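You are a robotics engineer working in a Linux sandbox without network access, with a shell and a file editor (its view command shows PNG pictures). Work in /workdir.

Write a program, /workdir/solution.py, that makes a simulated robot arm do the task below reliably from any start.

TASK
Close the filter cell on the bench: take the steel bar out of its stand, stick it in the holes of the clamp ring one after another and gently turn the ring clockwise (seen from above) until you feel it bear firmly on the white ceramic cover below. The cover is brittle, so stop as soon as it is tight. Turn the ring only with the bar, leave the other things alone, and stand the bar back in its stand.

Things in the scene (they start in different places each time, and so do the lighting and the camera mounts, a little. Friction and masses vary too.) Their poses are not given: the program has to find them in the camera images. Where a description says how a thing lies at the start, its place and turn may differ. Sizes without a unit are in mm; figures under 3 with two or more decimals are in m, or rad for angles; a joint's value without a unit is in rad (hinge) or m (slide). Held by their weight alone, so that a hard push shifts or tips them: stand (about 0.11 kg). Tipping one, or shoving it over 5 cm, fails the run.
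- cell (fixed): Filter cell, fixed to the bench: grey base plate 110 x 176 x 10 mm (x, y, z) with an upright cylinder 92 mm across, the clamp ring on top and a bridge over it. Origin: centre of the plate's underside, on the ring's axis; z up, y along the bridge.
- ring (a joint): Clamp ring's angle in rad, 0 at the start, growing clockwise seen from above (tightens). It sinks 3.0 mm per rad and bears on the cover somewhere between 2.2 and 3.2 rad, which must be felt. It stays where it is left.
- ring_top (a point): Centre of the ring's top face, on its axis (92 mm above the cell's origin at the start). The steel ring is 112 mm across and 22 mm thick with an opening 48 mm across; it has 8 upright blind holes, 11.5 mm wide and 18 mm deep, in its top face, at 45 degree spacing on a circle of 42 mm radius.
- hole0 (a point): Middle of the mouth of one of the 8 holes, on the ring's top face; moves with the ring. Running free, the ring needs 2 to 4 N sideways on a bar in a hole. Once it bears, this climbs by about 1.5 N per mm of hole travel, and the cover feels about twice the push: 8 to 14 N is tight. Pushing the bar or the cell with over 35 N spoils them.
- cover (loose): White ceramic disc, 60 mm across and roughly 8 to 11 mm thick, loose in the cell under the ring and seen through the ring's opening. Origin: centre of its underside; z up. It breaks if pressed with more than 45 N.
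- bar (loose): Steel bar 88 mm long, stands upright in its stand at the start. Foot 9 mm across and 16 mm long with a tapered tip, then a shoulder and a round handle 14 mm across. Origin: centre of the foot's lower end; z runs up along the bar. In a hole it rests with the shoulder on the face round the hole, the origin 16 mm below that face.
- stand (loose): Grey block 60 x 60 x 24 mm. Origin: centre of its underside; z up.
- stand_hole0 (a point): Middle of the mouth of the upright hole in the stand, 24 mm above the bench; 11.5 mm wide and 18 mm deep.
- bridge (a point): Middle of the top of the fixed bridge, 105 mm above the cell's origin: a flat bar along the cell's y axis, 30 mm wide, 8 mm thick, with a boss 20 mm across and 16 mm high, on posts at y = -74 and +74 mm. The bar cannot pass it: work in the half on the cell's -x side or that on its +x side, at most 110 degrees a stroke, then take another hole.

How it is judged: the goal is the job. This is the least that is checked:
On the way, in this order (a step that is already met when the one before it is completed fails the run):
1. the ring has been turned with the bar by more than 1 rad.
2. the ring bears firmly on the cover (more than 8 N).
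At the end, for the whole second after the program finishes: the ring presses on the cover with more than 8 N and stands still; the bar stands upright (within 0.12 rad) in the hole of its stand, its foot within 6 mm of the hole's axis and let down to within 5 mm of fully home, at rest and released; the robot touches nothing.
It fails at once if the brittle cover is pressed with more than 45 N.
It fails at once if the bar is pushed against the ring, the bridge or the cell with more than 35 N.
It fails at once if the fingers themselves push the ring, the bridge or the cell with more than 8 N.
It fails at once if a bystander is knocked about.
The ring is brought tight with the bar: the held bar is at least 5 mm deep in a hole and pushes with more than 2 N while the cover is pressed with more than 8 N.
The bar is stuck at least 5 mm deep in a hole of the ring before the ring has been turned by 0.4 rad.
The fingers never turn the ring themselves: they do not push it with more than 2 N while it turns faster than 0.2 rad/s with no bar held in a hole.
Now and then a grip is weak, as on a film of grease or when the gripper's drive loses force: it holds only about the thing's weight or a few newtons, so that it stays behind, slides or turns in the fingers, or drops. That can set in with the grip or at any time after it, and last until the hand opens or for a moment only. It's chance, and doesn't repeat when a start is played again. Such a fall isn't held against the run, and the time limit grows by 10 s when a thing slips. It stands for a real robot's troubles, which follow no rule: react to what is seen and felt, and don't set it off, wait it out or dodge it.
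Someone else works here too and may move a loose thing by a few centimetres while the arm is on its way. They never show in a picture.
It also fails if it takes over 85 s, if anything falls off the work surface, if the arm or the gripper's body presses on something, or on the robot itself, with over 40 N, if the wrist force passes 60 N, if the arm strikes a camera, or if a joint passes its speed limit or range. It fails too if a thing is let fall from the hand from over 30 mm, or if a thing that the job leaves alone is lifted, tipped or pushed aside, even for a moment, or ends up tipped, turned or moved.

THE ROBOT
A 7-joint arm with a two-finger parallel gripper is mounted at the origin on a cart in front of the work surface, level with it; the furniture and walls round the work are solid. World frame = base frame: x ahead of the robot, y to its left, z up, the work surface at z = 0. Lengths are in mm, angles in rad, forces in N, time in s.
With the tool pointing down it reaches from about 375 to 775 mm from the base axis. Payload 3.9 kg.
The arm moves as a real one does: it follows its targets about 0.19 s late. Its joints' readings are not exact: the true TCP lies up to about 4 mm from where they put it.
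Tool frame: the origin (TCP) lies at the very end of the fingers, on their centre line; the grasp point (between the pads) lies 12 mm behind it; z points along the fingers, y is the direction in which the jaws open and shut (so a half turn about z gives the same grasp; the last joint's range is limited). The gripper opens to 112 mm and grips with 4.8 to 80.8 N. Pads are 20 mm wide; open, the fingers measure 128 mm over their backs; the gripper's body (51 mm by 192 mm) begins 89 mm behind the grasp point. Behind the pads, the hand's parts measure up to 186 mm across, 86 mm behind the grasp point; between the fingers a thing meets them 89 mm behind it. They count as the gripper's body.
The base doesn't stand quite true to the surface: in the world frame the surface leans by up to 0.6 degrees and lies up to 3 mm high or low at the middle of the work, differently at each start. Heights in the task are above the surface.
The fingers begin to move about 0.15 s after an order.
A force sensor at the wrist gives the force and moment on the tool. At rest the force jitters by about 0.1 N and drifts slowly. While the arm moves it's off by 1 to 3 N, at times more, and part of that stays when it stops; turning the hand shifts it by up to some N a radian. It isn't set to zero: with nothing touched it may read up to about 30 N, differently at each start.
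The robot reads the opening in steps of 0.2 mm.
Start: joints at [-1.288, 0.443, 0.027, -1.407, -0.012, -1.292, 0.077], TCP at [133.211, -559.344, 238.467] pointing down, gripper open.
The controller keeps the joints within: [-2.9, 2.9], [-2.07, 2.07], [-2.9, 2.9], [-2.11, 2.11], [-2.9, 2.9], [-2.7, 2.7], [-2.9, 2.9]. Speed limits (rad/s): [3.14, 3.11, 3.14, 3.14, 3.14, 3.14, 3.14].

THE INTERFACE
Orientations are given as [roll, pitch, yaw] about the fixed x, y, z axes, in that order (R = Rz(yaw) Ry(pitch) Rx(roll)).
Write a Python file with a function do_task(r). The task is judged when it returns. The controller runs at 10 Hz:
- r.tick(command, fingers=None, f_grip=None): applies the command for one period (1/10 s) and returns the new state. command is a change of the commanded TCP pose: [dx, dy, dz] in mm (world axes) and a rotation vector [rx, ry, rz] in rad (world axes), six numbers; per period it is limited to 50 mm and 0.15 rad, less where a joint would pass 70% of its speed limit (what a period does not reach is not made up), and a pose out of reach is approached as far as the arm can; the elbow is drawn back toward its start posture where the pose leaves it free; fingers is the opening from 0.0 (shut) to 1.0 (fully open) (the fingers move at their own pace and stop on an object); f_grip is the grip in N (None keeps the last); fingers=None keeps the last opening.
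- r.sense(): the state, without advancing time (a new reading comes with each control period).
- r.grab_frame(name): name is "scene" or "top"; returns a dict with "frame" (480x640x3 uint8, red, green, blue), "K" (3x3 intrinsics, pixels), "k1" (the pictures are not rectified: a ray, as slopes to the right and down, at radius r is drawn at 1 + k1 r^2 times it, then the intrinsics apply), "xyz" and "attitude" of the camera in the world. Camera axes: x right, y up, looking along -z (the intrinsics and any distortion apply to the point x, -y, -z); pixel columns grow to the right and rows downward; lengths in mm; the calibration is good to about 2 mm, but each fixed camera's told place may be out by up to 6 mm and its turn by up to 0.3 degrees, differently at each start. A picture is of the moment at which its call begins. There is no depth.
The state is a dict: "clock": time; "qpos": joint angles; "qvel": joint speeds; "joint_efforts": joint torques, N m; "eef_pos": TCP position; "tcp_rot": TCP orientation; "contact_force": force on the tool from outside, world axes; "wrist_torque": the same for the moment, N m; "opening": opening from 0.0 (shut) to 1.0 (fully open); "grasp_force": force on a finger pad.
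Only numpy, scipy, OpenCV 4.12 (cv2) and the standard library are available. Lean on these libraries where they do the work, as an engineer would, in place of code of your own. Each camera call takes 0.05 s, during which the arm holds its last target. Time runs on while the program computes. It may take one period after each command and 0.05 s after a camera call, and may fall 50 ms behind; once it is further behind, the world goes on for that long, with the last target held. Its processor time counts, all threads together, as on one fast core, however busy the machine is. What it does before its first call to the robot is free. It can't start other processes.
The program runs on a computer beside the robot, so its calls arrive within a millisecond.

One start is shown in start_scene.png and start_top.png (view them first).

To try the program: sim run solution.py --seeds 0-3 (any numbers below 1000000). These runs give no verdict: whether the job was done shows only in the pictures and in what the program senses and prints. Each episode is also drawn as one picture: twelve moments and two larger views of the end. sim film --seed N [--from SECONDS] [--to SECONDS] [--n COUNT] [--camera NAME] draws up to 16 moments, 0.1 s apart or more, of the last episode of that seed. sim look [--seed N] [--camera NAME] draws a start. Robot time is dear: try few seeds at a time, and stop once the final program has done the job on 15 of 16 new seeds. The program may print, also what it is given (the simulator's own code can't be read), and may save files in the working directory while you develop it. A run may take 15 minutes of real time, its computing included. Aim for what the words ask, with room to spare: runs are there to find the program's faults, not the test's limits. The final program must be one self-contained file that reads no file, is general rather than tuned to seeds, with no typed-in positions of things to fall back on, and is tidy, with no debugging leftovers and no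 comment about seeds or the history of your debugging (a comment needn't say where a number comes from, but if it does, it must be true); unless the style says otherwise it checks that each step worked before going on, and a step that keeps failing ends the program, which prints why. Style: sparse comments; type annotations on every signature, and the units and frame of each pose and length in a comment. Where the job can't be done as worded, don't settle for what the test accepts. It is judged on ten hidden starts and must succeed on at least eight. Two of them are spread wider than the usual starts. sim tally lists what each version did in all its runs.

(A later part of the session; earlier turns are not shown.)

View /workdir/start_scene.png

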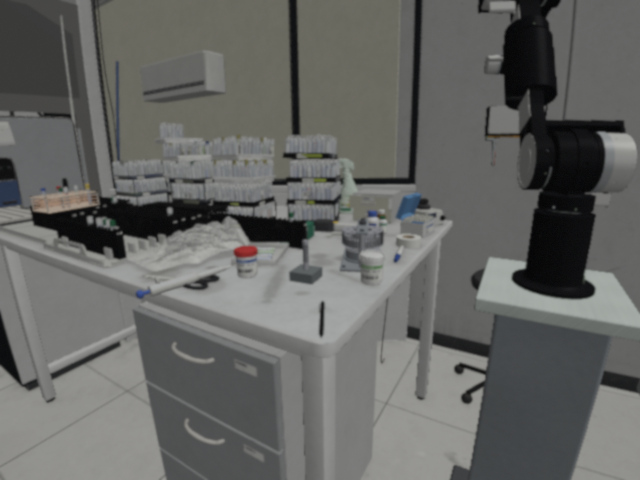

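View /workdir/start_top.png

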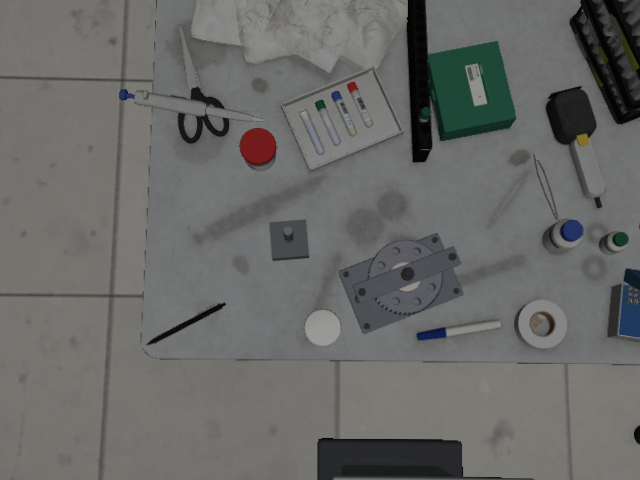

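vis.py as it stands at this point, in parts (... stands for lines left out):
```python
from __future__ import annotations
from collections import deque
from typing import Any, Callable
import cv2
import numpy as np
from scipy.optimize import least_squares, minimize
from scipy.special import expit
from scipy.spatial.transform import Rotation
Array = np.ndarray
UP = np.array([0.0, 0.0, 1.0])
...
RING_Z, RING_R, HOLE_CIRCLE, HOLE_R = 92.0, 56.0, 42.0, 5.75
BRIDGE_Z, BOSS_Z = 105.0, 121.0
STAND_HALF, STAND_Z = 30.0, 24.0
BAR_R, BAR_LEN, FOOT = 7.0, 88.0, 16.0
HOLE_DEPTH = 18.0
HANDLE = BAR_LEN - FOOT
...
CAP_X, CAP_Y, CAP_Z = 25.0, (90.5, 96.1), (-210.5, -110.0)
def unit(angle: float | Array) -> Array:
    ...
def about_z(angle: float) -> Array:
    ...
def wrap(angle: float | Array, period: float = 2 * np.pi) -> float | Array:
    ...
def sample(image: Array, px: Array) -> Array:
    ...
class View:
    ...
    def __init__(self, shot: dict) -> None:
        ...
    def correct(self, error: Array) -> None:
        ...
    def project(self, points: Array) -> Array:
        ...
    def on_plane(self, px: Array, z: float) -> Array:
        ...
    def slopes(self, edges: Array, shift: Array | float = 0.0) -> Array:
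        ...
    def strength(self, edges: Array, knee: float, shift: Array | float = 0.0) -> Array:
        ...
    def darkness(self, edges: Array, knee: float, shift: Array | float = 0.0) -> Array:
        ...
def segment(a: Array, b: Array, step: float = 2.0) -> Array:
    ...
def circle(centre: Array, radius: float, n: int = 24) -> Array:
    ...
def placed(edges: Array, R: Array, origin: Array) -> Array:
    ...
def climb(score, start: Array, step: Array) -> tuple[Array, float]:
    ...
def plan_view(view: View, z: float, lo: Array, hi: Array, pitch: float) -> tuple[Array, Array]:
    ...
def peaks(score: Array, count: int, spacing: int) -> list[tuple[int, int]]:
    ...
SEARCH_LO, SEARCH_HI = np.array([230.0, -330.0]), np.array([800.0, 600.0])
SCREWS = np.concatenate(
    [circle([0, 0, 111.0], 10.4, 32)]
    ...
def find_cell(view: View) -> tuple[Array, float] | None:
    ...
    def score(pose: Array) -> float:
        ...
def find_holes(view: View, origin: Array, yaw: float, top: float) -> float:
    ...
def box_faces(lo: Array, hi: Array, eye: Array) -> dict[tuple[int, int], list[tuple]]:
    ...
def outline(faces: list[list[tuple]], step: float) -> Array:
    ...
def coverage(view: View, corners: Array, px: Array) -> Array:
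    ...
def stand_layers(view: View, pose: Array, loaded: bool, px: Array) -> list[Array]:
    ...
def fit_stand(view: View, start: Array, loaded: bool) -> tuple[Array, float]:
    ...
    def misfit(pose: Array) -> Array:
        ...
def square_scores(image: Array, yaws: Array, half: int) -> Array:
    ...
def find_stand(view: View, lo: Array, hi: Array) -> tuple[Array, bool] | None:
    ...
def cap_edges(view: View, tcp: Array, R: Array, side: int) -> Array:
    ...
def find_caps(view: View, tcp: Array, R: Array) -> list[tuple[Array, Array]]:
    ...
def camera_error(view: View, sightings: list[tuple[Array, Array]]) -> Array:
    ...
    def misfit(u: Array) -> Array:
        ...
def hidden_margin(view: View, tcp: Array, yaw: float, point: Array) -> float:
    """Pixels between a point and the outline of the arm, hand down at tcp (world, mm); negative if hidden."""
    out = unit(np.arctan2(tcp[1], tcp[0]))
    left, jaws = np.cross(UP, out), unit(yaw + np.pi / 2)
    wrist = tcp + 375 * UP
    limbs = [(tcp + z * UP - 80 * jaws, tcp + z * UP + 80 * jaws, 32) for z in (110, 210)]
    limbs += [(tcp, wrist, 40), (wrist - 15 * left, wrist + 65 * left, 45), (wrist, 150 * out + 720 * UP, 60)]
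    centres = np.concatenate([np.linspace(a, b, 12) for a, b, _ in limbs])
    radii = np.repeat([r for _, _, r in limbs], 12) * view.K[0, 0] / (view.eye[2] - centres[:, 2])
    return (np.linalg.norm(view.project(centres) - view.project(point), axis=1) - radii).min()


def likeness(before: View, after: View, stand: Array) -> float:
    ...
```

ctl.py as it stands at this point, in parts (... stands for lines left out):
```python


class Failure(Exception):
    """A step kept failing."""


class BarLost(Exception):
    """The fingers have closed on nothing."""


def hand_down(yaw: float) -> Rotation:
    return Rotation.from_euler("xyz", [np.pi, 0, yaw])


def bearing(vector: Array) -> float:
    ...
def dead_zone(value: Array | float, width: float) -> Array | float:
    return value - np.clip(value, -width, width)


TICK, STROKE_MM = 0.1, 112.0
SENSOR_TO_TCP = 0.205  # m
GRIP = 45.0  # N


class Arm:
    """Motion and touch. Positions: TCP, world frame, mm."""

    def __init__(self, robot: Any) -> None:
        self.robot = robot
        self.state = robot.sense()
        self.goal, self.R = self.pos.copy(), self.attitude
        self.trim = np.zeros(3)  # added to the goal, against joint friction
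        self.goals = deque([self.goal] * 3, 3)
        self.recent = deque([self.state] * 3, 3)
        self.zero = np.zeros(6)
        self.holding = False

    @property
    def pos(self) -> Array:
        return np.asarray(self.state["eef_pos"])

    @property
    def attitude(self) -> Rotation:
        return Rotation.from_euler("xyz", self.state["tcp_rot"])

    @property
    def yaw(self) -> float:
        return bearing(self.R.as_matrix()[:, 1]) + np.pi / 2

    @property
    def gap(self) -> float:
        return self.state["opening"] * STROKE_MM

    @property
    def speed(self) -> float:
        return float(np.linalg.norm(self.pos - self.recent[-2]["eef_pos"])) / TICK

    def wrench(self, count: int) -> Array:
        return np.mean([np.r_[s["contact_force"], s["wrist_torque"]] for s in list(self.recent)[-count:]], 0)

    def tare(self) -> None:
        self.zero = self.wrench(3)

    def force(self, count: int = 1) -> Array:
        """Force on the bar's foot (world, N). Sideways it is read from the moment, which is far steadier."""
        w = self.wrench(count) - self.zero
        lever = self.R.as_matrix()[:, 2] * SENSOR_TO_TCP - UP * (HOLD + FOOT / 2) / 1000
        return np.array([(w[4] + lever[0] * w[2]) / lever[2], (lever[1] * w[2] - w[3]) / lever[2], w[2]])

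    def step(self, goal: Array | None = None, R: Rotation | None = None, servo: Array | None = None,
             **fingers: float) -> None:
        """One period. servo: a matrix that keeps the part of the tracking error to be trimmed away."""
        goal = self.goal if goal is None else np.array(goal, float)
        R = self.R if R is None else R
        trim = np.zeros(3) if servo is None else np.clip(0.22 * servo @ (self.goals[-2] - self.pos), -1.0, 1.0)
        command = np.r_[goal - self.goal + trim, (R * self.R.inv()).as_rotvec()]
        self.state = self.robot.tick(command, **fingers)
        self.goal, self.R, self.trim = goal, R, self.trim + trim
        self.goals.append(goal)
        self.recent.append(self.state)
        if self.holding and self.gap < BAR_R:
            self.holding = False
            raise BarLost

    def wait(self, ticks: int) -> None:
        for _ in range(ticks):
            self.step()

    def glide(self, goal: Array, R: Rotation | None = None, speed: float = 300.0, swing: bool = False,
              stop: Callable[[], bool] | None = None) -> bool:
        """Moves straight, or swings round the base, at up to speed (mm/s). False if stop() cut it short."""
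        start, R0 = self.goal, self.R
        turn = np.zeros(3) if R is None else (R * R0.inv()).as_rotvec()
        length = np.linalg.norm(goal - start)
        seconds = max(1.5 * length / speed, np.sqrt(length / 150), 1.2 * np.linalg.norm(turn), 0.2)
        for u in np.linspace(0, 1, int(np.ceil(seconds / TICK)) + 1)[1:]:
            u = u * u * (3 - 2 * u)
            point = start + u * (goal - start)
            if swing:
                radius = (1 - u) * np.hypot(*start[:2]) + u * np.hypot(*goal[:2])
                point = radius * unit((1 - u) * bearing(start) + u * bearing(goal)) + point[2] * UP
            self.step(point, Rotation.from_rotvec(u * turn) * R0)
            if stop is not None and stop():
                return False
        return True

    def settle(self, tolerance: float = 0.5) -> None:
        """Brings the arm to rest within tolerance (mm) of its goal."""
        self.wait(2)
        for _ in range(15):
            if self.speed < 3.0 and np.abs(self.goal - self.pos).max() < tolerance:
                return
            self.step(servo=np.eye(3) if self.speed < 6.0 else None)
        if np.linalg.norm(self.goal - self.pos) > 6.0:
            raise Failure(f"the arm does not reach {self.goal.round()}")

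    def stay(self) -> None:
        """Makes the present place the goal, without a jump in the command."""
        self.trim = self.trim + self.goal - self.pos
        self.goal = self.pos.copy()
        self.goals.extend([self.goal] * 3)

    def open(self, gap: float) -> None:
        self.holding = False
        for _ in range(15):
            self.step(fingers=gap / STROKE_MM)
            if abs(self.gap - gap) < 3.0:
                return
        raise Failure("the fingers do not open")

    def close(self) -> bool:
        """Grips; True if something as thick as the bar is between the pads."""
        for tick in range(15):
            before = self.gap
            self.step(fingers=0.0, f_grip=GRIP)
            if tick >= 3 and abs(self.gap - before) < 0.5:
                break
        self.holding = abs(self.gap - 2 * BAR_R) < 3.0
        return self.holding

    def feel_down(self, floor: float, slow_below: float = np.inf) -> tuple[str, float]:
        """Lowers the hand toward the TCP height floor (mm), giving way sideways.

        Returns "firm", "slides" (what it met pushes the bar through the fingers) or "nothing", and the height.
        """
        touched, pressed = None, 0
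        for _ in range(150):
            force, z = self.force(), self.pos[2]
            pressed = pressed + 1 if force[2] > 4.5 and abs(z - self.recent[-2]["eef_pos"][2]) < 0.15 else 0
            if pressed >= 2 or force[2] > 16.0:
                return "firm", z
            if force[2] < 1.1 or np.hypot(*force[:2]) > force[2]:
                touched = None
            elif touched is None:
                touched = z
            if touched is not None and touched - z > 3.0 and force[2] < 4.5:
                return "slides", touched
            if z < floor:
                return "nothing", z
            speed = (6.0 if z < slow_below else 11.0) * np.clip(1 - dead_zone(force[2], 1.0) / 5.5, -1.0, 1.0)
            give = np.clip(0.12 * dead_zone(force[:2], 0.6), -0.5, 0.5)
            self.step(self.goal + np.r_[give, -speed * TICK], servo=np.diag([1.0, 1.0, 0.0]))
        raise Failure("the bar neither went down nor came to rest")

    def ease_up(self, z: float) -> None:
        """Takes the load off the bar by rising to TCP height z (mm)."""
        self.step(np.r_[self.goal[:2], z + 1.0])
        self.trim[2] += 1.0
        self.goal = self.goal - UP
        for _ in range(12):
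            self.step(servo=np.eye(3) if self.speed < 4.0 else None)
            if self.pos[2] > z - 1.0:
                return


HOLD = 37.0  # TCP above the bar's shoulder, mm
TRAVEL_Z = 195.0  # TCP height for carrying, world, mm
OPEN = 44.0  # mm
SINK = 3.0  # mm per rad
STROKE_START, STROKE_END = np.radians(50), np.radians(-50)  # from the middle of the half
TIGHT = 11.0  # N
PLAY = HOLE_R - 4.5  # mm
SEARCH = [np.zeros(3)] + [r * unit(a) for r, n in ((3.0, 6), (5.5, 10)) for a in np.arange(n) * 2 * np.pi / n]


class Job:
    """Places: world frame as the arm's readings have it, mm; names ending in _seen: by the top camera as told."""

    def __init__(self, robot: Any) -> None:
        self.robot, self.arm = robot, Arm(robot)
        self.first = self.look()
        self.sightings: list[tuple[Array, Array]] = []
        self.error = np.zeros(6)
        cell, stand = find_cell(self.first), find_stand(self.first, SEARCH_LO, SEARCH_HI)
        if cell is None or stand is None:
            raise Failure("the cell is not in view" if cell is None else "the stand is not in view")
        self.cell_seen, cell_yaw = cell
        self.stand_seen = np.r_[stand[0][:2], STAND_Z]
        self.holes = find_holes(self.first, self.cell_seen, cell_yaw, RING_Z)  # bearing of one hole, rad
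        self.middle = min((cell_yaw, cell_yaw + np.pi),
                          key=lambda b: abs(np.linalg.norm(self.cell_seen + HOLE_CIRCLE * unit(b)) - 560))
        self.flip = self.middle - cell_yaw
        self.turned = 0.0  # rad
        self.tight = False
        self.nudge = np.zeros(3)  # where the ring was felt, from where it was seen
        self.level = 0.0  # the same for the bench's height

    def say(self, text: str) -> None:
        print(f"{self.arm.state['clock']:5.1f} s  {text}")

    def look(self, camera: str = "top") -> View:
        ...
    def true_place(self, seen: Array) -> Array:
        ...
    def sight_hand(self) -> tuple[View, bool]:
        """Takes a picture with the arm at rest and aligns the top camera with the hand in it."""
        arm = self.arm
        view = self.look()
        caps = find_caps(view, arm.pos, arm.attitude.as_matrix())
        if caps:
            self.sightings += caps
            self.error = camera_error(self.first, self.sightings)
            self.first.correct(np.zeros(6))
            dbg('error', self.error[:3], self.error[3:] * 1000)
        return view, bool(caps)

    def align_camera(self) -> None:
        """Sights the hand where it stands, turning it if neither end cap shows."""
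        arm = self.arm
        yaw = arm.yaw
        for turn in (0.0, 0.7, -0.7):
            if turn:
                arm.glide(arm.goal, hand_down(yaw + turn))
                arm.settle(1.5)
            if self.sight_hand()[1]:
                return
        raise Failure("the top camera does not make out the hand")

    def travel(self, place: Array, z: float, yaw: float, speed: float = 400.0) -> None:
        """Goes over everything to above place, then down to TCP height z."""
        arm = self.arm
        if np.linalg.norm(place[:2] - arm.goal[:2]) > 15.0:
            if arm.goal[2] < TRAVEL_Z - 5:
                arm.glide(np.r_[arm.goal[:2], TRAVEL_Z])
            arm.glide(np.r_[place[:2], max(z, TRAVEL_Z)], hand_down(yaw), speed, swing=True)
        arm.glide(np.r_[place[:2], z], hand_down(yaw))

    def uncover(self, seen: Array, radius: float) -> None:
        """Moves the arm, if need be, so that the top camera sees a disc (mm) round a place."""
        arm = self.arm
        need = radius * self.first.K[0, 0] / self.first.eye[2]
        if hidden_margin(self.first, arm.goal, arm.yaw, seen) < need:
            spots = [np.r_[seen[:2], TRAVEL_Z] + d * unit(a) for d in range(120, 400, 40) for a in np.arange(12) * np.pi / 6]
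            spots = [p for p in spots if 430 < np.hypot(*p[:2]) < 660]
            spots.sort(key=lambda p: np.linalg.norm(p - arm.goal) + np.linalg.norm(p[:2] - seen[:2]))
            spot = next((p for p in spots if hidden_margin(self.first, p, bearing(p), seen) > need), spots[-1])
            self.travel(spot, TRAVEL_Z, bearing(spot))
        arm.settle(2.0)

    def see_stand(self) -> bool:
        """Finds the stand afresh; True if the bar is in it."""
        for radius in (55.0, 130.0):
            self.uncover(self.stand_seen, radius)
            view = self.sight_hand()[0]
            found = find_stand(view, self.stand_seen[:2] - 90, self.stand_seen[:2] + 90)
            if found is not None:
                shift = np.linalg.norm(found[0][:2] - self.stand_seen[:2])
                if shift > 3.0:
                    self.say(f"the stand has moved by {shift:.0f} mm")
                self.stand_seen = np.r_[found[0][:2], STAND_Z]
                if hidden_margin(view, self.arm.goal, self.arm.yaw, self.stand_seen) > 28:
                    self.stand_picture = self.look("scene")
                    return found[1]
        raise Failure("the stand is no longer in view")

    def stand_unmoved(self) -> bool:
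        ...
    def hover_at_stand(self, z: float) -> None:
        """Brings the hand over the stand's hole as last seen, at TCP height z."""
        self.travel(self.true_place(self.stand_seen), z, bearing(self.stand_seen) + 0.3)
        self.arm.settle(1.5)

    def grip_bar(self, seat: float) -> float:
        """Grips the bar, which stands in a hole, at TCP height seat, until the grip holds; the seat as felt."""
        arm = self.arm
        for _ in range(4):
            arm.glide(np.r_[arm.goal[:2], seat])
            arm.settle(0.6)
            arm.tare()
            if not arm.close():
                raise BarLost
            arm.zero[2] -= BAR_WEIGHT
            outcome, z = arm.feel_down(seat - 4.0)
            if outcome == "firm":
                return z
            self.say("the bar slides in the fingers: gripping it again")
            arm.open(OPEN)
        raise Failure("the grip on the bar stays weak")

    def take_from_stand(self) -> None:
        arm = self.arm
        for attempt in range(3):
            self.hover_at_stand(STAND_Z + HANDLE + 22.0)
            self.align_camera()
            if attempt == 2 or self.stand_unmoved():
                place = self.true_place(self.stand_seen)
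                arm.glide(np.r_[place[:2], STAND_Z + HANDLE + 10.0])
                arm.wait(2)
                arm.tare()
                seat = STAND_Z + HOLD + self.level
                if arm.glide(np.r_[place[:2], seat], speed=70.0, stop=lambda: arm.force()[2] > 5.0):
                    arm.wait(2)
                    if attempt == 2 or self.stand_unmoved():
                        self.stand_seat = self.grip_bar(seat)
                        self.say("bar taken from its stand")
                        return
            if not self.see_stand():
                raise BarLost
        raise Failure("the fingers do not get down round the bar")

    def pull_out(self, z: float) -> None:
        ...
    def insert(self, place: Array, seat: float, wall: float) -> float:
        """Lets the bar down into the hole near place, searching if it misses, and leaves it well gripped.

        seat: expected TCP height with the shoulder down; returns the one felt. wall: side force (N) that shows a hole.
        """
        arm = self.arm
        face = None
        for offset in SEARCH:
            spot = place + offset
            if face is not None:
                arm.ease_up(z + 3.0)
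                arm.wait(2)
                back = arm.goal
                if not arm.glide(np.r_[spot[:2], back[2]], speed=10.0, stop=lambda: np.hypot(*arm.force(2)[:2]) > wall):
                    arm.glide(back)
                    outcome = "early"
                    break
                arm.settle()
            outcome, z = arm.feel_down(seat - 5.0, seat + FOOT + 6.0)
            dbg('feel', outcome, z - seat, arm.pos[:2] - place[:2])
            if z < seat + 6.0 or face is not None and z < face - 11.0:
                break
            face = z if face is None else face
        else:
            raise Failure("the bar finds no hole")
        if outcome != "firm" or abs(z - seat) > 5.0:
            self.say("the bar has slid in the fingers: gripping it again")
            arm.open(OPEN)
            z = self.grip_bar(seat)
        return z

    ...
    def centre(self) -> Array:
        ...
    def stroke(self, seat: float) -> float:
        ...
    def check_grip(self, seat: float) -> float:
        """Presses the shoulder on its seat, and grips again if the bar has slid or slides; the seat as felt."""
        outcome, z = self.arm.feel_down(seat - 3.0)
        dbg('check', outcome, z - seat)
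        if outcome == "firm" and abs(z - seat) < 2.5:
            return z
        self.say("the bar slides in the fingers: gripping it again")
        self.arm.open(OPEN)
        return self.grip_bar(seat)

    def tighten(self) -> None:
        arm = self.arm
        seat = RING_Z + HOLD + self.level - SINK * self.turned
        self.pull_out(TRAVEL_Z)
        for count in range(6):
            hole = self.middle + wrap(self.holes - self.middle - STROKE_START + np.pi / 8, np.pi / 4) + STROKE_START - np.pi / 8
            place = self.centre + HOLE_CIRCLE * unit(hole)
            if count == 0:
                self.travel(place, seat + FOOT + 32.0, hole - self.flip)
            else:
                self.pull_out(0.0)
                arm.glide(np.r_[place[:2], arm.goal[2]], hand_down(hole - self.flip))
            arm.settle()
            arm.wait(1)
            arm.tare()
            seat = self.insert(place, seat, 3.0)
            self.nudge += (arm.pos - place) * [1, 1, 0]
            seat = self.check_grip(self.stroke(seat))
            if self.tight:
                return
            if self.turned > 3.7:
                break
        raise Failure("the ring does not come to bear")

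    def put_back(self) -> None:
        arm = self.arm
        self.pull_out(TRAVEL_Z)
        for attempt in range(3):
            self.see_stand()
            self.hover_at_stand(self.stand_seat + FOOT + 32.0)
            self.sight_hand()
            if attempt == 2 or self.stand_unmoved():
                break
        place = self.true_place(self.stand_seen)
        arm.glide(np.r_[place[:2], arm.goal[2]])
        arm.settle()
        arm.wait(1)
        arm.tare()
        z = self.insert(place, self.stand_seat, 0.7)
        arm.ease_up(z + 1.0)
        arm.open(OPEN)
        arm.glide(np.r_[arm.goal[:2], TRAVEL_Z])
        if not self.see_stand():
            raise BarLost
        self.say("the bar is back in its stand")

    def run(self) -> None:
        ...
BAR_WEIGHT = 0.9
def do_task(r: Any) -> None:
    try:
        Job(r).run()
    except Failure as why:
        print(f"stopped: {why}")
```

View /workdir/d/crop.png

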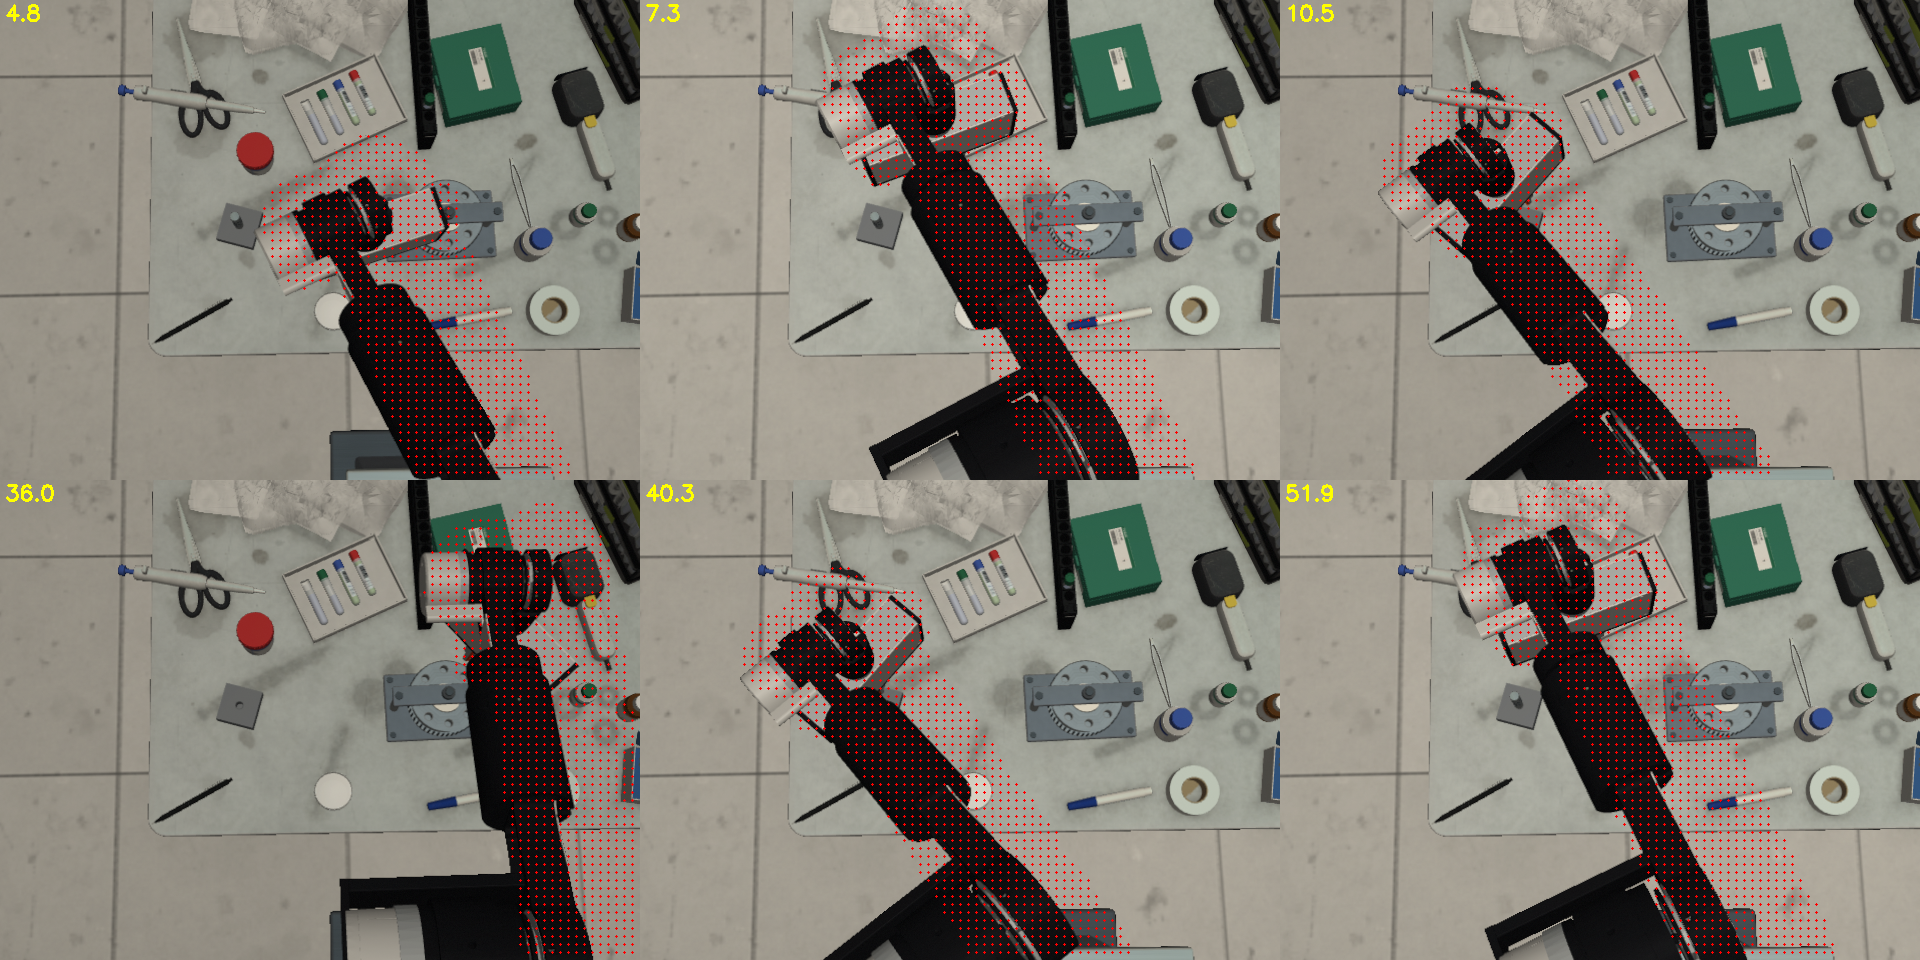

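```bash
cd /workdir; python3 - <<'E'
s=open('vis.py').read()
s=s.replace("wrist = tcp + 375 * UP","wrist = tcp + 345 * UP")
s=s.replace("limbs += [(tcp, wrist, 40), (wrist - 15 * left, wrist + 65 * left, 45), (wrist, 150 * out + 720 * UP, 60)]",
"limbs += [(tcp, wrist, 35), (wrist - 5 * left, wrist + 75 * left, 45),\n              (wrist + 20 * left, 150 * out + 30 * left + 720 * UP, 58)]")
open('vis.py','w').write(s)
E
cat > ctl.py <<'E'


class Failure(Exception):
    """A step kept failing."""


class BarLost(Exception):
    """The fingers have closed on nothing."""


def hand_down(yaw: float) -> Rotation:
    return Rotation.from_euler("xyz", [np.pi, 0, yaw])


def bearing(vector: Array) -> float:
    return float(np.arctan2(vector[1], vector[0]))


def dead_zone(value: Array | float, width: float) -> Array | float:
    return value - np.clip(value, -width, width)


def at_height(place: Array, z: float) -> Array:
    return np.r_[place[:2], z]


TICK, FULL_GAP = 0.1, 112.0
SENSOR_TO_TCP = 210.0  # mm
GRIP = 45.0  # N
BAR_WEIGHT = 0.9


class Arm:
    """Motion and touch. Positions: TCP, world frame, mm."""

    def __init__(self, robot: Any) -> None:
        self.robot = robot
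        self.state = robot.sense()
        self.goal, self.R = self.pos.copy(), self.attitude
        self.goals = deque([self.goal] * 2, 2)
        self.recent = deque([self.state] * 3, 3)
        self.zero = np.zeros(6)
        self.holding = False

    @property
    def pos(self) -> Array:
        return np.asarray(self.state["eef_pos"])

    @property
    def attitude(self) -> Rotation:
        return Rotation.from_euler("xyz", self.state["tcp_rot"])

    @property
    def yaw(self) -> float:
        return wrap(bearing(self.R.as_matrix()[:, 1]) + np.pi / 2)

    @property
    def gap(self) -> float:
        return self.state["opening"] * FULL_GAP

    @property
    def velocity(self) -> Array:
        return (self.pos - self.recent[-2]["eef_pos"]) / TICK

    def wrench(self, count: int) -> Array:
        return np.mean([np.r_[s["contact_force"], s["wrist_torque"]] for s in list(self.recent)[-count:]], 0)

    def tare(self) -> None:
        self.zero = self.wrench(3)

    def force(self, count: int = 1) -> Array:
        """Force on the bar's foot (world, N). Sideways it is read from the moment, which is far steadier."""
        w = self.wrench(count) - self.zero
        lever = (self.R.as_matrix()[:, 2] * SENSOR_TO_TCP - UP * (HOLD + FOOT / 2)) / 1000
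        return np.array([(w[4] + lever[0] * w[2]) / lever[2], (lever[1] * w[2] - w[3]) / lever[2], w[2]])

    def side_force(self) -> float:
        return float(np.hypot(*self.force()[:2]))

    def step(self, goal: Array | None = None, R: Rotation | None = None, trim: Array | float = 0.0,
             **fingers: float) -> None:
        """One period. trim (mm) shifts the command for good without shifting the goal."""
        goal = self.goal if goal is None else goal
        R = self.R if R is None else R
        self.state = self.robot.tick(np.r_[goal - self.goal + trim, (R * self.R.inv()).as_rotvec()], **fingers)
        self.goal, self.R = goal, R
        self.goals.append(goal)
        self.recent.append(self.state)
        if self.holding and self.gap < BAR_R:
            self.holding = False
            raise BarLost

    def wait(self, ticks: int) -> None:
        for _ in range(ticks):
            self.step()

    def glide(self, goal: Array, R: Rotation | None = None, speed: float = 300.0, swing: bool = False,
              stop: Callable[[], bool] | None = None) -> bool:
        """Moves straight, or swings round the base, at up to speed (mm/s). False if stop() cut it short."""
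        start, R0 = self.goal, self.R
        turn = np.zeros(3) if R is None else (R * R0.inv()).as_rotvec()

        def along(u: float) -> Array:
            point = start + u * (goal - start)
            if not swing:
                return point
            radius = (1 - u) * np.hypot(*start[:2]) + u * np.hypot(*goal[:2])
            return at_height(radius * unit((1 - u) * bearing(start) + u * bearing(goal)), point[2])

        length = np.linalg.norm(along(0.51) - along(0.49)) * 50
        seconds = max(1.5 * length / speed, np.sqrt(length / 200), 1.1 * np.linalg.norm(turn), TICK)
        for u in np.linspace(0, 1, int(np.ceil(seconds / TICK)) + 1)[1:]:
            u = u * u * (3 - 2 * u)
            self.step(along(u), Rotation.from_rotvec(u * turn) * R0)
            if stop is not None and stop():
                return False
        return True

    def settle(self) -> None:
        """Waits for the arm to come to rest at its goal, making up for motion the controller left out."""
        for _ in range(3):
            self.wait(3)
            for _ in range(5):
                if np.linalg.norm(self.velocity) < 5.0:
                    break
                self.step()
            error, askew = self.goal - self.pos, (self.R * self.attitude.inv()).magnitude()
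            if np.linalg.norm(error) < 3.0 and askew < 0.015:
                return
            dbg('made up', error, askew)
            goal, R, self.goal, self.R = self.goal, self.R, self.pos, self.attitude
            self.glide(goal, R)
        raise Failure(f"the arm does not reach {self.goal.round()}")

    def open(self, gap: float) -> None:
        self.holding = False
        for _ in range(15):
            self.step(fingers=gap / FULL_GAP)
            if abs(self.gap - gap) < 8.0:
                return
        raise Failure("the fingers do not open")

    def close(self) -> bool:
        """Grips; True if something as thick as the bar is between the pads."""
        for tick in range(15):
            before = self.gap
            self.step(fingers=0.0, f_grip=GRIP)
            if tick >= 3 and abs(self.gap - before) < 0.5:
                break
        self.holding = abs(self.gap - 2 * BAR_R) < 3.0
        return self.holding

    def feel_down(self, floor: float, slow_below: float = np.inf) -> tuple[str, float]:
        """Lowers the hand toward the TCP height floor (mm), giving way sideways.

        Returns "firm", "slides" (what it met pushes the bar through the fingers) or "nothing", and the height.
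        """
        touched = None
        for _ in range(120):
            force, z, side = self.force(), self.pos[2], self.side_force()
            if force[2] > 12.0 or force[2] > 6.5 and self.velocity[2] > -2.0:
                self.step(at_height(self.goal, z))
                return "firm", z
            if force[2] < 1.1 or side > force[2]:
                touched = None
            elif touched is None:
                touched = z
            if touched is not None and touched - z > 3.0:
                return "slides", touched
            if z < floor + 1.5 and self.goal[2] <= floor and self.velocity[2] > -3.0:
                return "nothing", z
            height = self.goal[2] - TICK * (4.0 if force[2] > 1.5 else 9.0 if z < slow_below else 14.0)
            if force[2] > 2.5 and self.velocity[2] < -4.0:
                height = max(height, z - 1.0)
            give = np.clip(0.12 * dead_zone(force[:2], 0.6), -0.5, 0.5)
            drift = dead_zone(self.goals[0] - self.pos, 0.2) * [1, 1, 0] * (side < 0.6 and force[2] < 1.1)
            self.step(np.r_[self.goal[:2] + give, max(height, floor - 2.0 * (force[2] > 1.5))], trim=0.12 * drift)
        raise Failure("the bar neither went down nor came to rest")


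HOLD = 37.0  # TCP above the bar's shoulder, mm
LIFT = 4.5  # shoulder above the ring while turning, mm
TRAVEL_Z = 195.0  # TCP height for carrying, world, mm
OPEN = 44.0  # mm
SINK = 3.0  # mm per rad
STROKE_START, STROKE_END = np.radians(50), np.radians(-50)  # from the middle of the half
TIGHT = 10.5  # N
PLAY = HOLE_R - 4.5  # mm
SEARCH = [np.zeros(3)] + [r * unit(a) for r, n in ((3.0, 6), (5.5, 10)) for a in np.arange(n) * 2 * np.pi / n]


class Job:
    """Places: world frame as the arm's readings have it, mm; names ending in _seen: by the top camera as told."""

    def __init__(self, robot: Any) -> None:
        self.robot, self.arm = robot, Arm(robot)
        self.first, self.stand_picture = self.look(), self.look("scene")
        self.sightings: list[tuple[Array, Array]] = []
        self.error = np.zeros(6)
        cell, stand = find_cell(self.first), find_stand(self.first, SEARCH_LO, SEARCH_HI)
        if cell is None or stand is None:
            raise Failure("the cell is not in view" if cell is None else "the stand is not in view")
        self.cell_seen, cell_yaw = cell
        self.stand_seen = at_height(stand[0], STAND_Z)
        self.hole = find_holes(self.first, self.cell_seen, cell_yaw, RING_Z)  # bearing of the hole in use, rad
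        self.middle = min((cell_yaw, cell_yaw + np.pi),
                          key=lambda b: abs(np.linalg.norm(self.cell_seen + HOLE_CIRCLE * unit(b)) - 560))
        self.flip = self.middle - cell_yaw
        self.turned = 0.0  # rad
        self.tight = False
        self.nudge = np.zeros(3)  # where the ring was felt, from where it was seen
        self.stand_seat = STAND_Z + HOLD  # TCP heights with the shoulder down
        self.ring_seat = RING_Z + HOLD

    def say(self, text: str) -> None:
        print(f"{self.arm.state['clock']:5.1f} s  {text}")

    def look(self, camera: str = "top") -> View:
        return View(self.robot.grab_frame(camera))

    def true_place(self, seen: Array) -> Array:
        px = self.first.project(seen)
        self.first.correct(self.error)
        place = self.first.on_plane(px, seen[2])
        self.first.correct(np.zeros(6))
        return place

    def sight_hand(self) -> tuple[View, bool]:
        """Takes a picture with the arm at rest and aligns the top camera with the hand in it."""
        arm = self.arm
        view = self.look()
        caps = find_caps(view, arm.pos, arm.attitude.as_matrix())
        if caps:
            self.sightings += caps
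            self.error = camera_error(self.first, self.sightings)
            self.first.correct(np.zeros(6))
            dbg('error', self.error[:3], self.error[3:] * 1000)
        return view, bool(caps)

    def align_camera(self) -> None:
        """Sights the hand where it stands, turning it if neither end cap shows."""
        arm = self.arm
        yaw = arm.yaw
        for turn in (0.0, 0.6, -0.6):
            if turn:
                arm.glide(arm.goal, hand_down(yaw + turn))
                arm.settle()
            if self.sight_hand()[1]:
                return
        raise Failure("the top camera does not make out the hand")

    def travel(self, place: Array, z: float, yaw: float) -> None:
        """Goes over everything to above place, then down to TCP height z."""
        arm = self.arm
        if np.linalg.norm(place[:2] - arm.goal[:2]) > 15.0:
            if arm.goal[2] < TRAVEL_Z - 5:
                arm.glide(at_height(arm.goal, TRAVEL_Z))
            arm.glide(at_height(place, max(z, TRAVEL_Z)), hand_down(yaw), 400.0 if arm.holding else 470.0, swing=True)
        arm.glide(at_height(place, z), hand_down(yaw))
        arm.settle()

    def uncover(self, seen: Array, radius: float) -> None:
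        """Moves the arm, if need be, so that the top camera sees a disc (mm) round a place."""
        arm = self.arm
        need = radius * self.first.K[0, 0] / self.first.eye[2]
        if hidden_margin(self.first, arm.goal, arm.yaw, seen) > need:
            return arm.settle()
        spots = [at_height(seen, TRAVEL_Z) + d * unit(a) for d in range(120, 500, 40) for a in np.arange(12) * np.pi / 6]
        spots = [p for p in spots if 430 < np.hypot(*p[:2]) < 620]
        spots.sort(key=lambda p: np.linalg.norm(p - arm.goal) + np.linalg.norm(p[:2] - seen[:2]))
        spot = next((p for p in spots if hidden_margin(self.first, p, bearing(p), seen) > need), spots[-1])
        self.travel(spot, TRAVEL_Z, bearing(spot))

    def see_stand(self) -> bool:
        """Finds the stand afresh; True if the bar is in it."""
        for radius in (65.0, 130.0):
            self.uncover(self.stand_seen, radius)
            view = self.sight_hand()[0]
            found = find_stand(view, self.stand_seen[:2] - 90, self.stand_seen[:2] + 90)
            if found is not None and hidden_margin(view, self.arm.goal, self.arm.yaw, at_height(found[0], STAND_Z)) > 30:
                shift = np.linalg.norm(found[0][:2] - self.stand_seen[:2])
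                dbg('shift', shift)
                if shift > 4.0:
                    self.say(f"the stand has moved by {shift:.0f} mm")
                self.stand_seen, self.stand_picture = at_height(found[0], STAND_Z), self.look("scene")
                return found[1]
        raise Failure("the stand is no longer in view")

    def stand_unmoved(self) -> bool:
        score = likeness(self.stand_picture, self.look("scene"), self.stand_seen)
        dbg('likeness', score)
        return score > 0.93

    def hover_at_stand(self, z: float) -> None:
        """Brings the hand over the stand's hole as last seen, at TCP height z."""
        self.travel(self.true_place(self.stand_seen), z, bearing(self.stand_seen) + 0.3)

    def grip_bar(self, seat: float) -> float:
        """Grips the bar, which stands in a hole, at TCP height seat, until the grip holds; the seat as felt."""
        arm = self.arm
        for _ in range(4):
            if abs(arm.goal[2] - seat) > 0.5:
                arm.glide(at_height(arm.goal, seat))
                arm.settle()
            arm.wait(1)
            arm.tare()
            if not arm.close():
                raise BarLost
            arm.zero[2] -= BAR_WEIGHT
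            outcome, z = arm.feel_down(seat - 5.0)
            if outcome == "firm":
                return z
            self.say("the grip is weak: gripping again")
            arm.open(OPEN)
        raise Failure("the grip on the bar stays weak")

    def reach_round_bar(self, place: Array, seat: float) -> bool:
        """Lowers the open fingers round the upright bar to TCP height seat; False if they meet something."""
        arm = self.arm
        arm.tare()
        arm.glide(at_height(place, seat + HANDLE - HOLD + 10.0))
        if not arm.glide(at_height(place, seat), speed=70.0, stop=lambda: arm.force()[2] > 5.0):
            arm.step(arm.pos + 10.0 * UP)
            return False
        arm.settle()
        return True

    def take_from_stand(self) -> None:
        for attempt in range(3):
            self.hover_at_stand(STAND_Z + HANDLE + 22.0)
            self.align_camera()
            if attempt == 2 or self.stand_unmoved():
                if self.reach_round_bar(self.true_place(self.stand_seen), self.stand_seat):
                    if attempt == 2 or self.stand_unmoved():
                        self.stand_seat = self.grip_bar(self.stand_seat)
                        self.say("bar taken from its stand")
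                        return
            if not self.see_stand():
                raise BarLost
        raise Failure("the fingers do not get down round the bar")

    def pull_out(self, seat: float) -> None:
        self.arm.glide(at_height(self.arm.goal, seat + FOOT + 6.0), speed=55.0)

    def insert(self, place: Array, seat: float, wall: float, floor: float | None = None) -> float:
        """Lets the bar down into the hole near place, searching if it misses, and leaves it well gripped.

        seat: expected TCP height with the shoulder down; returns the one felt. wall: side force (N) that shows a hole.
        floor: TCP height at which to stop short of the seat.
        """
        arm = self.arm
        face = z = None
        for offset in SEARCH:
            if face is not None:
                start = at_height(arm.goal, z + 5.0)
                arm.step(start)
                arm.wait(4)
                if not arm.glide(at_height(place + offset, start[2]), speed=12.0, stop=lambda: arm.side_force() > wall):
                    arm.step(start)
                    outcome = "early"
                    break
                arm.wait(3)
            outcome, z = arm.feel_down(seat - 6.0 if floor is None else floor, seat + FOOT + 6.0)
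            dbg('feel', outcome, z - seat, arm.pos[:2] - place[:2])
            if outcome == "nothing" and floor is not None:
                return seat
            if z < seat + 6.0 or face is not None and z < face - 11.0:
                break
            face = z if face is None else face
        else:
            raise Failure("the bar finds no hole")
        if outcome != "firm" or abs(z - seat) > 6.0:
            self.say("the bar has slid in the fingers: gripping it again")
            arm.open(OPEN)
            z = self.grip_bar(seat)
        return z

    @property
    def centre(self) -> Array:
        return at_height(self.true_place(self.cell_seen + BRIDGE_Z * UP), 0.0) + self.nudge

    def note_hole(self, push: float) -> float:
        """Follows the ring's turn from where the hand is and how hard it pushes (N); the hand's bearing (rad)."""
        at = self.hole + wrap(bearing(self.arm.pos - self.centre) - self.hole)
        advance = max(0.0, self.hole - at - (PLAY + max(push, 0.0) / 12.0) / HOLE_CIRCLE)
        self.hole -= advance
        self.turned += advance
        self.ring_seat -= SINK * advance
        return at

    def stroke(self) -> Array | None:
        """Turns the ring until the stroke ends, the grip gives or the ring resists; in that case the wrench then."""
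        arm, centre = self.arm, self.centre
        arm.step(at_height(arm.goal, self.ring_seat + LIFT))
        angle, end = self.note_hole(0.0), self.middle + STROKE_END
        radius, speed, push, peak, wrench = np.hypot(*(arm.goal - centre)[:2]), 0.0, 0.0, 0.0, None
        coast = 3
        while coast:
            weak = arm.gap > 2 * BAR_R + 1.0 or arm.state["grasp_force"] < GRIP / 3
            if coast < 3 or push > TIGHT or angle <= end or weak or np.linalg.norm(arm.force()) > 22.0:
                coast -= 1
            else:
                wanted = 4.0 if push > 6.0 else 24.0 if self.turned < 1.95 else 11.0
                speed = min(wanted, speed + 5.0, 5.0 + 4.0 * (angle - end) * HOLE_CIRCLE)
                angle -= speed * TICK / HOLE_CIRCLE
                radius += np.clip(0.05 * dead_zone(arm.force() @ unit(angle), 1.0), -0.3, 0.3)
            arm.step(at_height(centre + radius * unit(angle), self.ring_seat + LIFT), hand_down(angle - self.flip))
            back = unit(self.note_hole(push) + np.pi / 2)
            push = arm.force() @ back
            if push > peak and self.turned > 1.5:
                peak, wrench = push, arm.wrench(1)
        dbg('stroke', self.turned, push, peak, radius, weak, arm.force())
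        start = arm.pos
        arm.goal = arm.goal
        for _ in range(15):
            if arm.force() @ back < 1.5 or (arm.pos - start) @ back > PLAY + push / 12.0:
                break
            arm.step(arm.goal + 0.7 * back)
        arm.step(arm.goal + back * ((arm.pos - arm.goal) @ back + 0.5))
        return wrench if peak > TIGHT - 1.0 else None

    def check_grip(self) -> None:
        """Presses the shoulder on the ring, and grips again if the bar has slid or slides."""
        outcome, z = self.arm.feel_down(self.ring_seat - 4.0)
        dbg('check', outcome, z - self.ring_seat)
        if outcome != "firm" or abs(z - self.ring_seat) > 2.5:
            self.say("the bar slides in the fingers: gripping it again")
            self.arm.open(OPEN)
            z = self.grip_bar(self.ring_seat)
        self.ring_seat = z

    def tighten(self) -> None:
        arm = self.arm
        self.pull_out(self.stand_seat)
        for count in range(6):
            first = self.middle + STROKE_START - np.pi / 8
            self.hole = first + wrap(self.hole - first, np.pi / 4)
            place = self.centre + HOLE_CIRCLE * unit(self.hole)
            if count == 0:
                self.travel(place, self.ring_seat + FOOT + 32.0, self.hole - self.flip)
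                self.sight_hand()
                place = self.centre + HOLE_CIRCLE * unit(self.hole)
                arm.step(at_height(place, arm.goal[2]))
            else:
                arm.glide(at_height(place, arm.goal[2]), hand_down(self.hole - self.flip))
                arm.settle()
            arm.tare()
            self.ring_seat = self.insert(place, self.ring_seat, 3.0, self.ring_seat + LIFT if count else None)
            self.nudge += at_height(arm.goal - place, 0.0)
            wrench = self.stroke()
            self.check_grip()
            self.pull_out(self.ring_seat)
            if wrench is not None:
                arm.settle()
                arm.zero = wrench
                push = -arm.force(2) @ unit(self.hole + np.pi / 2)
                self.say(f"ring at {self.turned:.2f} rad, resisting with {push:.1f} N")
                if push > 9.0 and self.turned > 1.9:
                    self.tight = True
                    return
            else:
                self.say(f"ring at {self.turned:.2f} rad, running free")
            if self.turned > 3.8:
                break
        raise Failure("the ring does not come to bear")

    def put_back(self) -> None:
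        arm = self.arm
        arm.glide(at_height(arm.goal, TRAVEL_Z))
        for attempt in range(3):
            self.see_stand()
            self.hover_at_stand(self.stand_seat + FOOT + 32.0)
            self.sight_hand()
            if attempt == 2 or self.stand_unmoved():
                break
        place = self.true_place(self.stand_seen)
        arm.tare()
        arm.step(at_height(place, arm.goal[2]))
        z = self.insert(place, self.stand_seat, 0.7)
        arm.step(at_height(arm.goal, z + 1.0))
        arm.open(OPEN)
        arm.glide(at_height(arm.goal, TRAVEL_Z))
        if not self.see_stand():
            raise BarLost
        self.say("the bar is back in its stand")

    def run(self) -> None:
        arm = self.arm
        cap = self.cell_seen + (self.first.eye - self.cell_seen) * 0.25
        spot = cap + CAP_Y[1] * unit(bearing(cap) + np.pi / 2)
        spot *= max(1.0, 450 / np.hypot(*spot[:2]))
        arm.step(fingers=OPEN / FULL_GAP)
        self.travel(spot, TRAVEL_Z, bearing(spot))
        self.align_camera()
        if not self.stand_unmoved():
            self.see_stand()
        self.take_from_stand()
        self.tighten()
        self.put_back()


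def do_task(r: Any) -> None:
    try:
        Job(r).run()
    except Failure as why:
        print(f"stopped: {why}")
E
cat vis.py ctl.py harness.py > dev.py; sim run dev.py --seeds 0-3 | grep -v ' cap -1'
```

```text
seed 0: ran (52.68 s, 0.88 s of it while the program computed)
  peaks (forces smoothed over 0.04 s; joint_speed as a share of its limit): {'wrist_N': 17.35, 'joint_speed': 0.42}
  printed:
          [0.0] stand 1.2 36.72 69.29
          [4.6] cap 1 [ 2.05 -2.17] 0.61
          [4.6] error [-1.37  1.3  -0.49] [0.99 1.08 0.22]
          [4.6] likeness 1.0
          [7.3] cap 1 [ 2.8  -3.63] 0.56
          [7.3] error [-1.76  0.58  0.23] [-0.06  2.12  8.44]
          [7.3] likeness 1.0
          [9.5] likeness 1.0
     10.6 s  bar taken from its stand
          [14.7] cap 1 [ 2.84 -0.71] 0.37
          [14.7] error [-1.65  0.86  0.72] [-0.21  2.49  7.64]
          [19.8] feel firm -2.28 [ 0.22 -0.19]
          [23.5] stroke 1.55 3.95 3.95 41.56 False [-1.54 -4.29 -0.11]
          [25.2] check firm 0.26
     25.8 s  ring at 1.55 rad, running free
          [31.1] feel nothing 5.08 [-1.22  1.2 ]
          [35.6] stroke 2.65 11.97 12.07 41.33 False [ -2.67 -11.9    5.  ]
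          [37.9] check firm -0.03
     38.9 s  ring at 2.65 rad, resisting with 12.5 N
          [39.9] cap 1 [ 1.43 -1.67] 0.63
          [39.9] error [-1.73  1.01  1.18] [-0.44  2.48  7.85]
          [39.9] stand 1.31 35.78 29.33
          [39.9] shift 0.06
          [43.1] cap 1 [ 2.79 -3.6 ] 0.58
          [43.1] error [-1.35  0.39  3.49] [1.03 2.91 5.67]
          [43.1] likeness 1.0
          [47.9] feel firm 0.01 [-0.01 -0.04]
          [51.1] cap 1 [ 2.61 -2.35] 0.64
          [51.1] error [-1.39  0.54  3.42] [0.91 2.87 5.71]
          [51.1] stand 1.2 38.9 68.64
          [51.1] shift 0.13
     51.1 s  the bar is back in its stand
    log 275018
seed 1: ran (50.7 s, 0.7 s of it while the program computed)
  peaks (forces smoothed over 0.04 s; joint_speed as a share of its limit): {'wrist_N': 15.49, 'joint_speed': 0.36}
  printed:
          [0.0] stand 1.13 37.51 56.43
          [4.4] cap 1 [-3.68  4.38] 0.6
          [4.4] error [ 2.73 -2.4   0.85] [-1.83 -2.1  -0.18]
          [4.4] likeness 1.0
          [6.9] cap 1 [-2.37  3.68] 0.65
          [6.9] error [ 2.09 -2.85  3.02] [-1.61 -1.82  3.52]
          [6.9] likeness 1.0
          [9.0] likeness 1.0
     10.1 s  bar taken from its stand
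          [13.7] cap 1 [-3.4   5.48] 0.4
          [13.7] error [ 1.95 -2.69  4.35] [-1.73 -1.37  2.79]
          [18.5] feel firm 0.21 [0.22 0.03]
          [22.2] stroke 1.63 3.14 4.33 41.88 False [ 3.82  0.4  -2.66]
          [23.6] check firm -0.05
     24.2 s  ring at 1.63 rad, running free
          [29.0] feel nothing 5.42 [-0.14  0.12]
          [33.6] stroke 2.57 11.42 11.42 42.1 False [ 2.85 11.06  7.26]
          [36.1] check firm -0.07
     37.1 s  ring at 2.57 rad, resisting with 11.2 N
          [38.1] cap 1 [-4.6   5.06] 0.64
          [38.1] error [ 1.63 -2.12  5.53] [-2.55 -1.42  4.01]
          [38.1] stand 1.2 38.74 32.96
          [38.1] shift 0.03
          [41.2] cap 1 [-2.39  3.6 ] 0.66
          [41.2] error [ 1.52 -2.19  5.77] [-2.41 -1.5   3.91]
          [41.2] likeness 1.0
          [46.1] feel firm -0.09 [0.17 0.06]
          [49.2] cap 1 [-3.53  4.79] 0.64
          [49.2] error [ 1.72 -1.94  5.76] [-2.66 -1.37  4.1 ]
          [49.2] stand 1.13 34.64 54.47
          [49.2] shift 0.02
     49.2 s  the bar is back in its stand
    log 285951
seed 2: ran (61.95 s, 0.85 s of it while the program computed)
  peaks (forces smoothed over 0.04 s; joint_speed as a share of its limit): {'wrist_N': 21.5, 'joint_speed': 0.41}
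  printed:
          [0.0] stand 1.24 41.39 65.78
          [4.1] cap 1 [ 1.21 -2.52] 0.6
          [4.1] error [-1.51  0.81 -0.52] [ 0.69  1.22 -0.28]
          [4.1] likeness 1.0
          [7.0] cap 1 [ 1.42 -3.72] 0.64
          [7.0] error [-1.76  0.34 -0.66] [-0.05  2.18  4.95]
          [7.0] likeness 1.0
          [9.1] likeness 1.0
     10.2 s  bar taken from its stand
          [14.4] cap 1 [-0.63 -0.76] 0.13
          [14.4] error [-1.48  0.34 -0.48] [0.24 2.56 4.07]
          [19.6] feel firm -2.86 [ 0.58 -0.34]
          [23.3] stroke 1.58 3.36 3.89 41.27 False [-3.69 -2.6   1.08]
          [24.8] check firm 0.31
     25.4 s  ring at 1.58 rad, running free
          [30.3] feel nothing 5.4 [-0.07 -0.19]
          [36.1] stroke 3.11 8.74 8.74 40.8 False [-8.83 -0.73  5.48]
          [37.9] check firm -0.0
     38.5 s  ring at 3.11 rad, running free
          [43.4] feel nothing 4.92 [-0.22 -0.66]
          [44.7] stroke 3.12 11.13 11.13 42.0 False [ -2.01 -10.98  -1.83]
          [47.1] check firm -0.16
     48.2 s  ring at 3.12 rad, resisting with 11.0 N
          [49.2] cap 1 [-15.48   7.84] 0.12
          [49.2] stand 1.3 45.14 36.96
          [49.2] shift 0.13
          [52.5] cap 1 [ 1.43 -3.72] 0.64
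          [52.5] error [-1.62  0.31 -0.16] [0.15 2.62 4.69]
          [52.5] likeness 1.0
          [57.4] feel firm -0.09 [0.16 0.04]
          [60.4] cap 1 [ 1.18 -4.31] 0.65
          [60.4] error [-1.7   0.69  0.07] [-0.14  2.6   4.6 ]
          [60.4] stand 1.23 39.17 64.62
          [60.4] shift 0.09
     60.4 s  the bar is back in its stand
    log 258356
seed 3: ran (54.96 s, 0.76 s of it while the program computed)
  peaks (forces smoothed over 0.04 s; joint_speed as a share of its limit): {'wrist_N': 15.61, 'joint_speed': 0.35}
  printed:
          [0.0] stand 1.16 35.46 64.59
          [4.2] cap 1 [4.96 0.03] 0.61
          [4.2] error [ 0.09  3.02 -0.53] [2.3  0.01 1.37]
          [4.2] likeness 1.0
          [7.0] cap 1 [ 5.16 -0.32] 0.6
          [7.0] error [2.1  2.39 7.31] [ 6.    2.92 -5.2 ]
          [7.0] likeness 1.0
          [9.2] likeness 1.0
     10.4 s  bar taken from its stand
          [14.3] cap 1 [5.56 0.26] 0.44
          [14.3] error [2.19 2.42 7.8 ] [ 6.02  3.24 -5.89]
          [17.5] feel firm 14.65 [ 0.56 -0.17]
          [21.4] feel firm -0.59 [ 3.72 -0.  ]
          [25.1] stroke 1.65 1.74 4.35 42.12 False [ 2.82 -2.52 -2.3 ]
          [26.3] check firm -0.38
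     26.9 s  ring at 1.65 rad, running free
          [31.8] feel nothing 5.38 [-0.12 -0.16]
          [37.4] stroke 2.91 11.01 11.01 43.86 False [10.66  4.25  0.3 ]
          [40.0] check firm 0.13
     41.0 s  ring at 2.91 rad, resisting with 10.8 N
          [42.0] cap 1 [ 5.09 -0.34] 0.28
          [42.0] stand 1.29 41.33 30.87
          [42.0] shift 0.05
          [45.8] cap 1 [ 4.99 -0.45] 0.6
          [45.8] error [5.03 1.68 8.49] [ 7.28  6.06 -7.93]
          [45.8] likeness 1.0
          [50.6] feel firm -0.06 [-0.12 -0.13]
          [53.4] cap 1 [ 5.71 -0.55] 0.66
          [53.4] error [-0.44 -3.78  4.96] [11.1   0.68 -3.93]
          [53.4] stand 1.15 43.41 67.06
          [53.4] shift 0.33
     53.4 s  the bar is back in its stand
    log 262210
seed 0 drawn, picture: /workdir/pics/film_36_0.png
seed 1 drawn, picture: /workdir/pics/film_36_1.png
seed 2 drawn, picture: /workdir/pics/film_36_2.png
seed 3 drawn, picture: /workdir/pics/film_36_3.png
4 run
```

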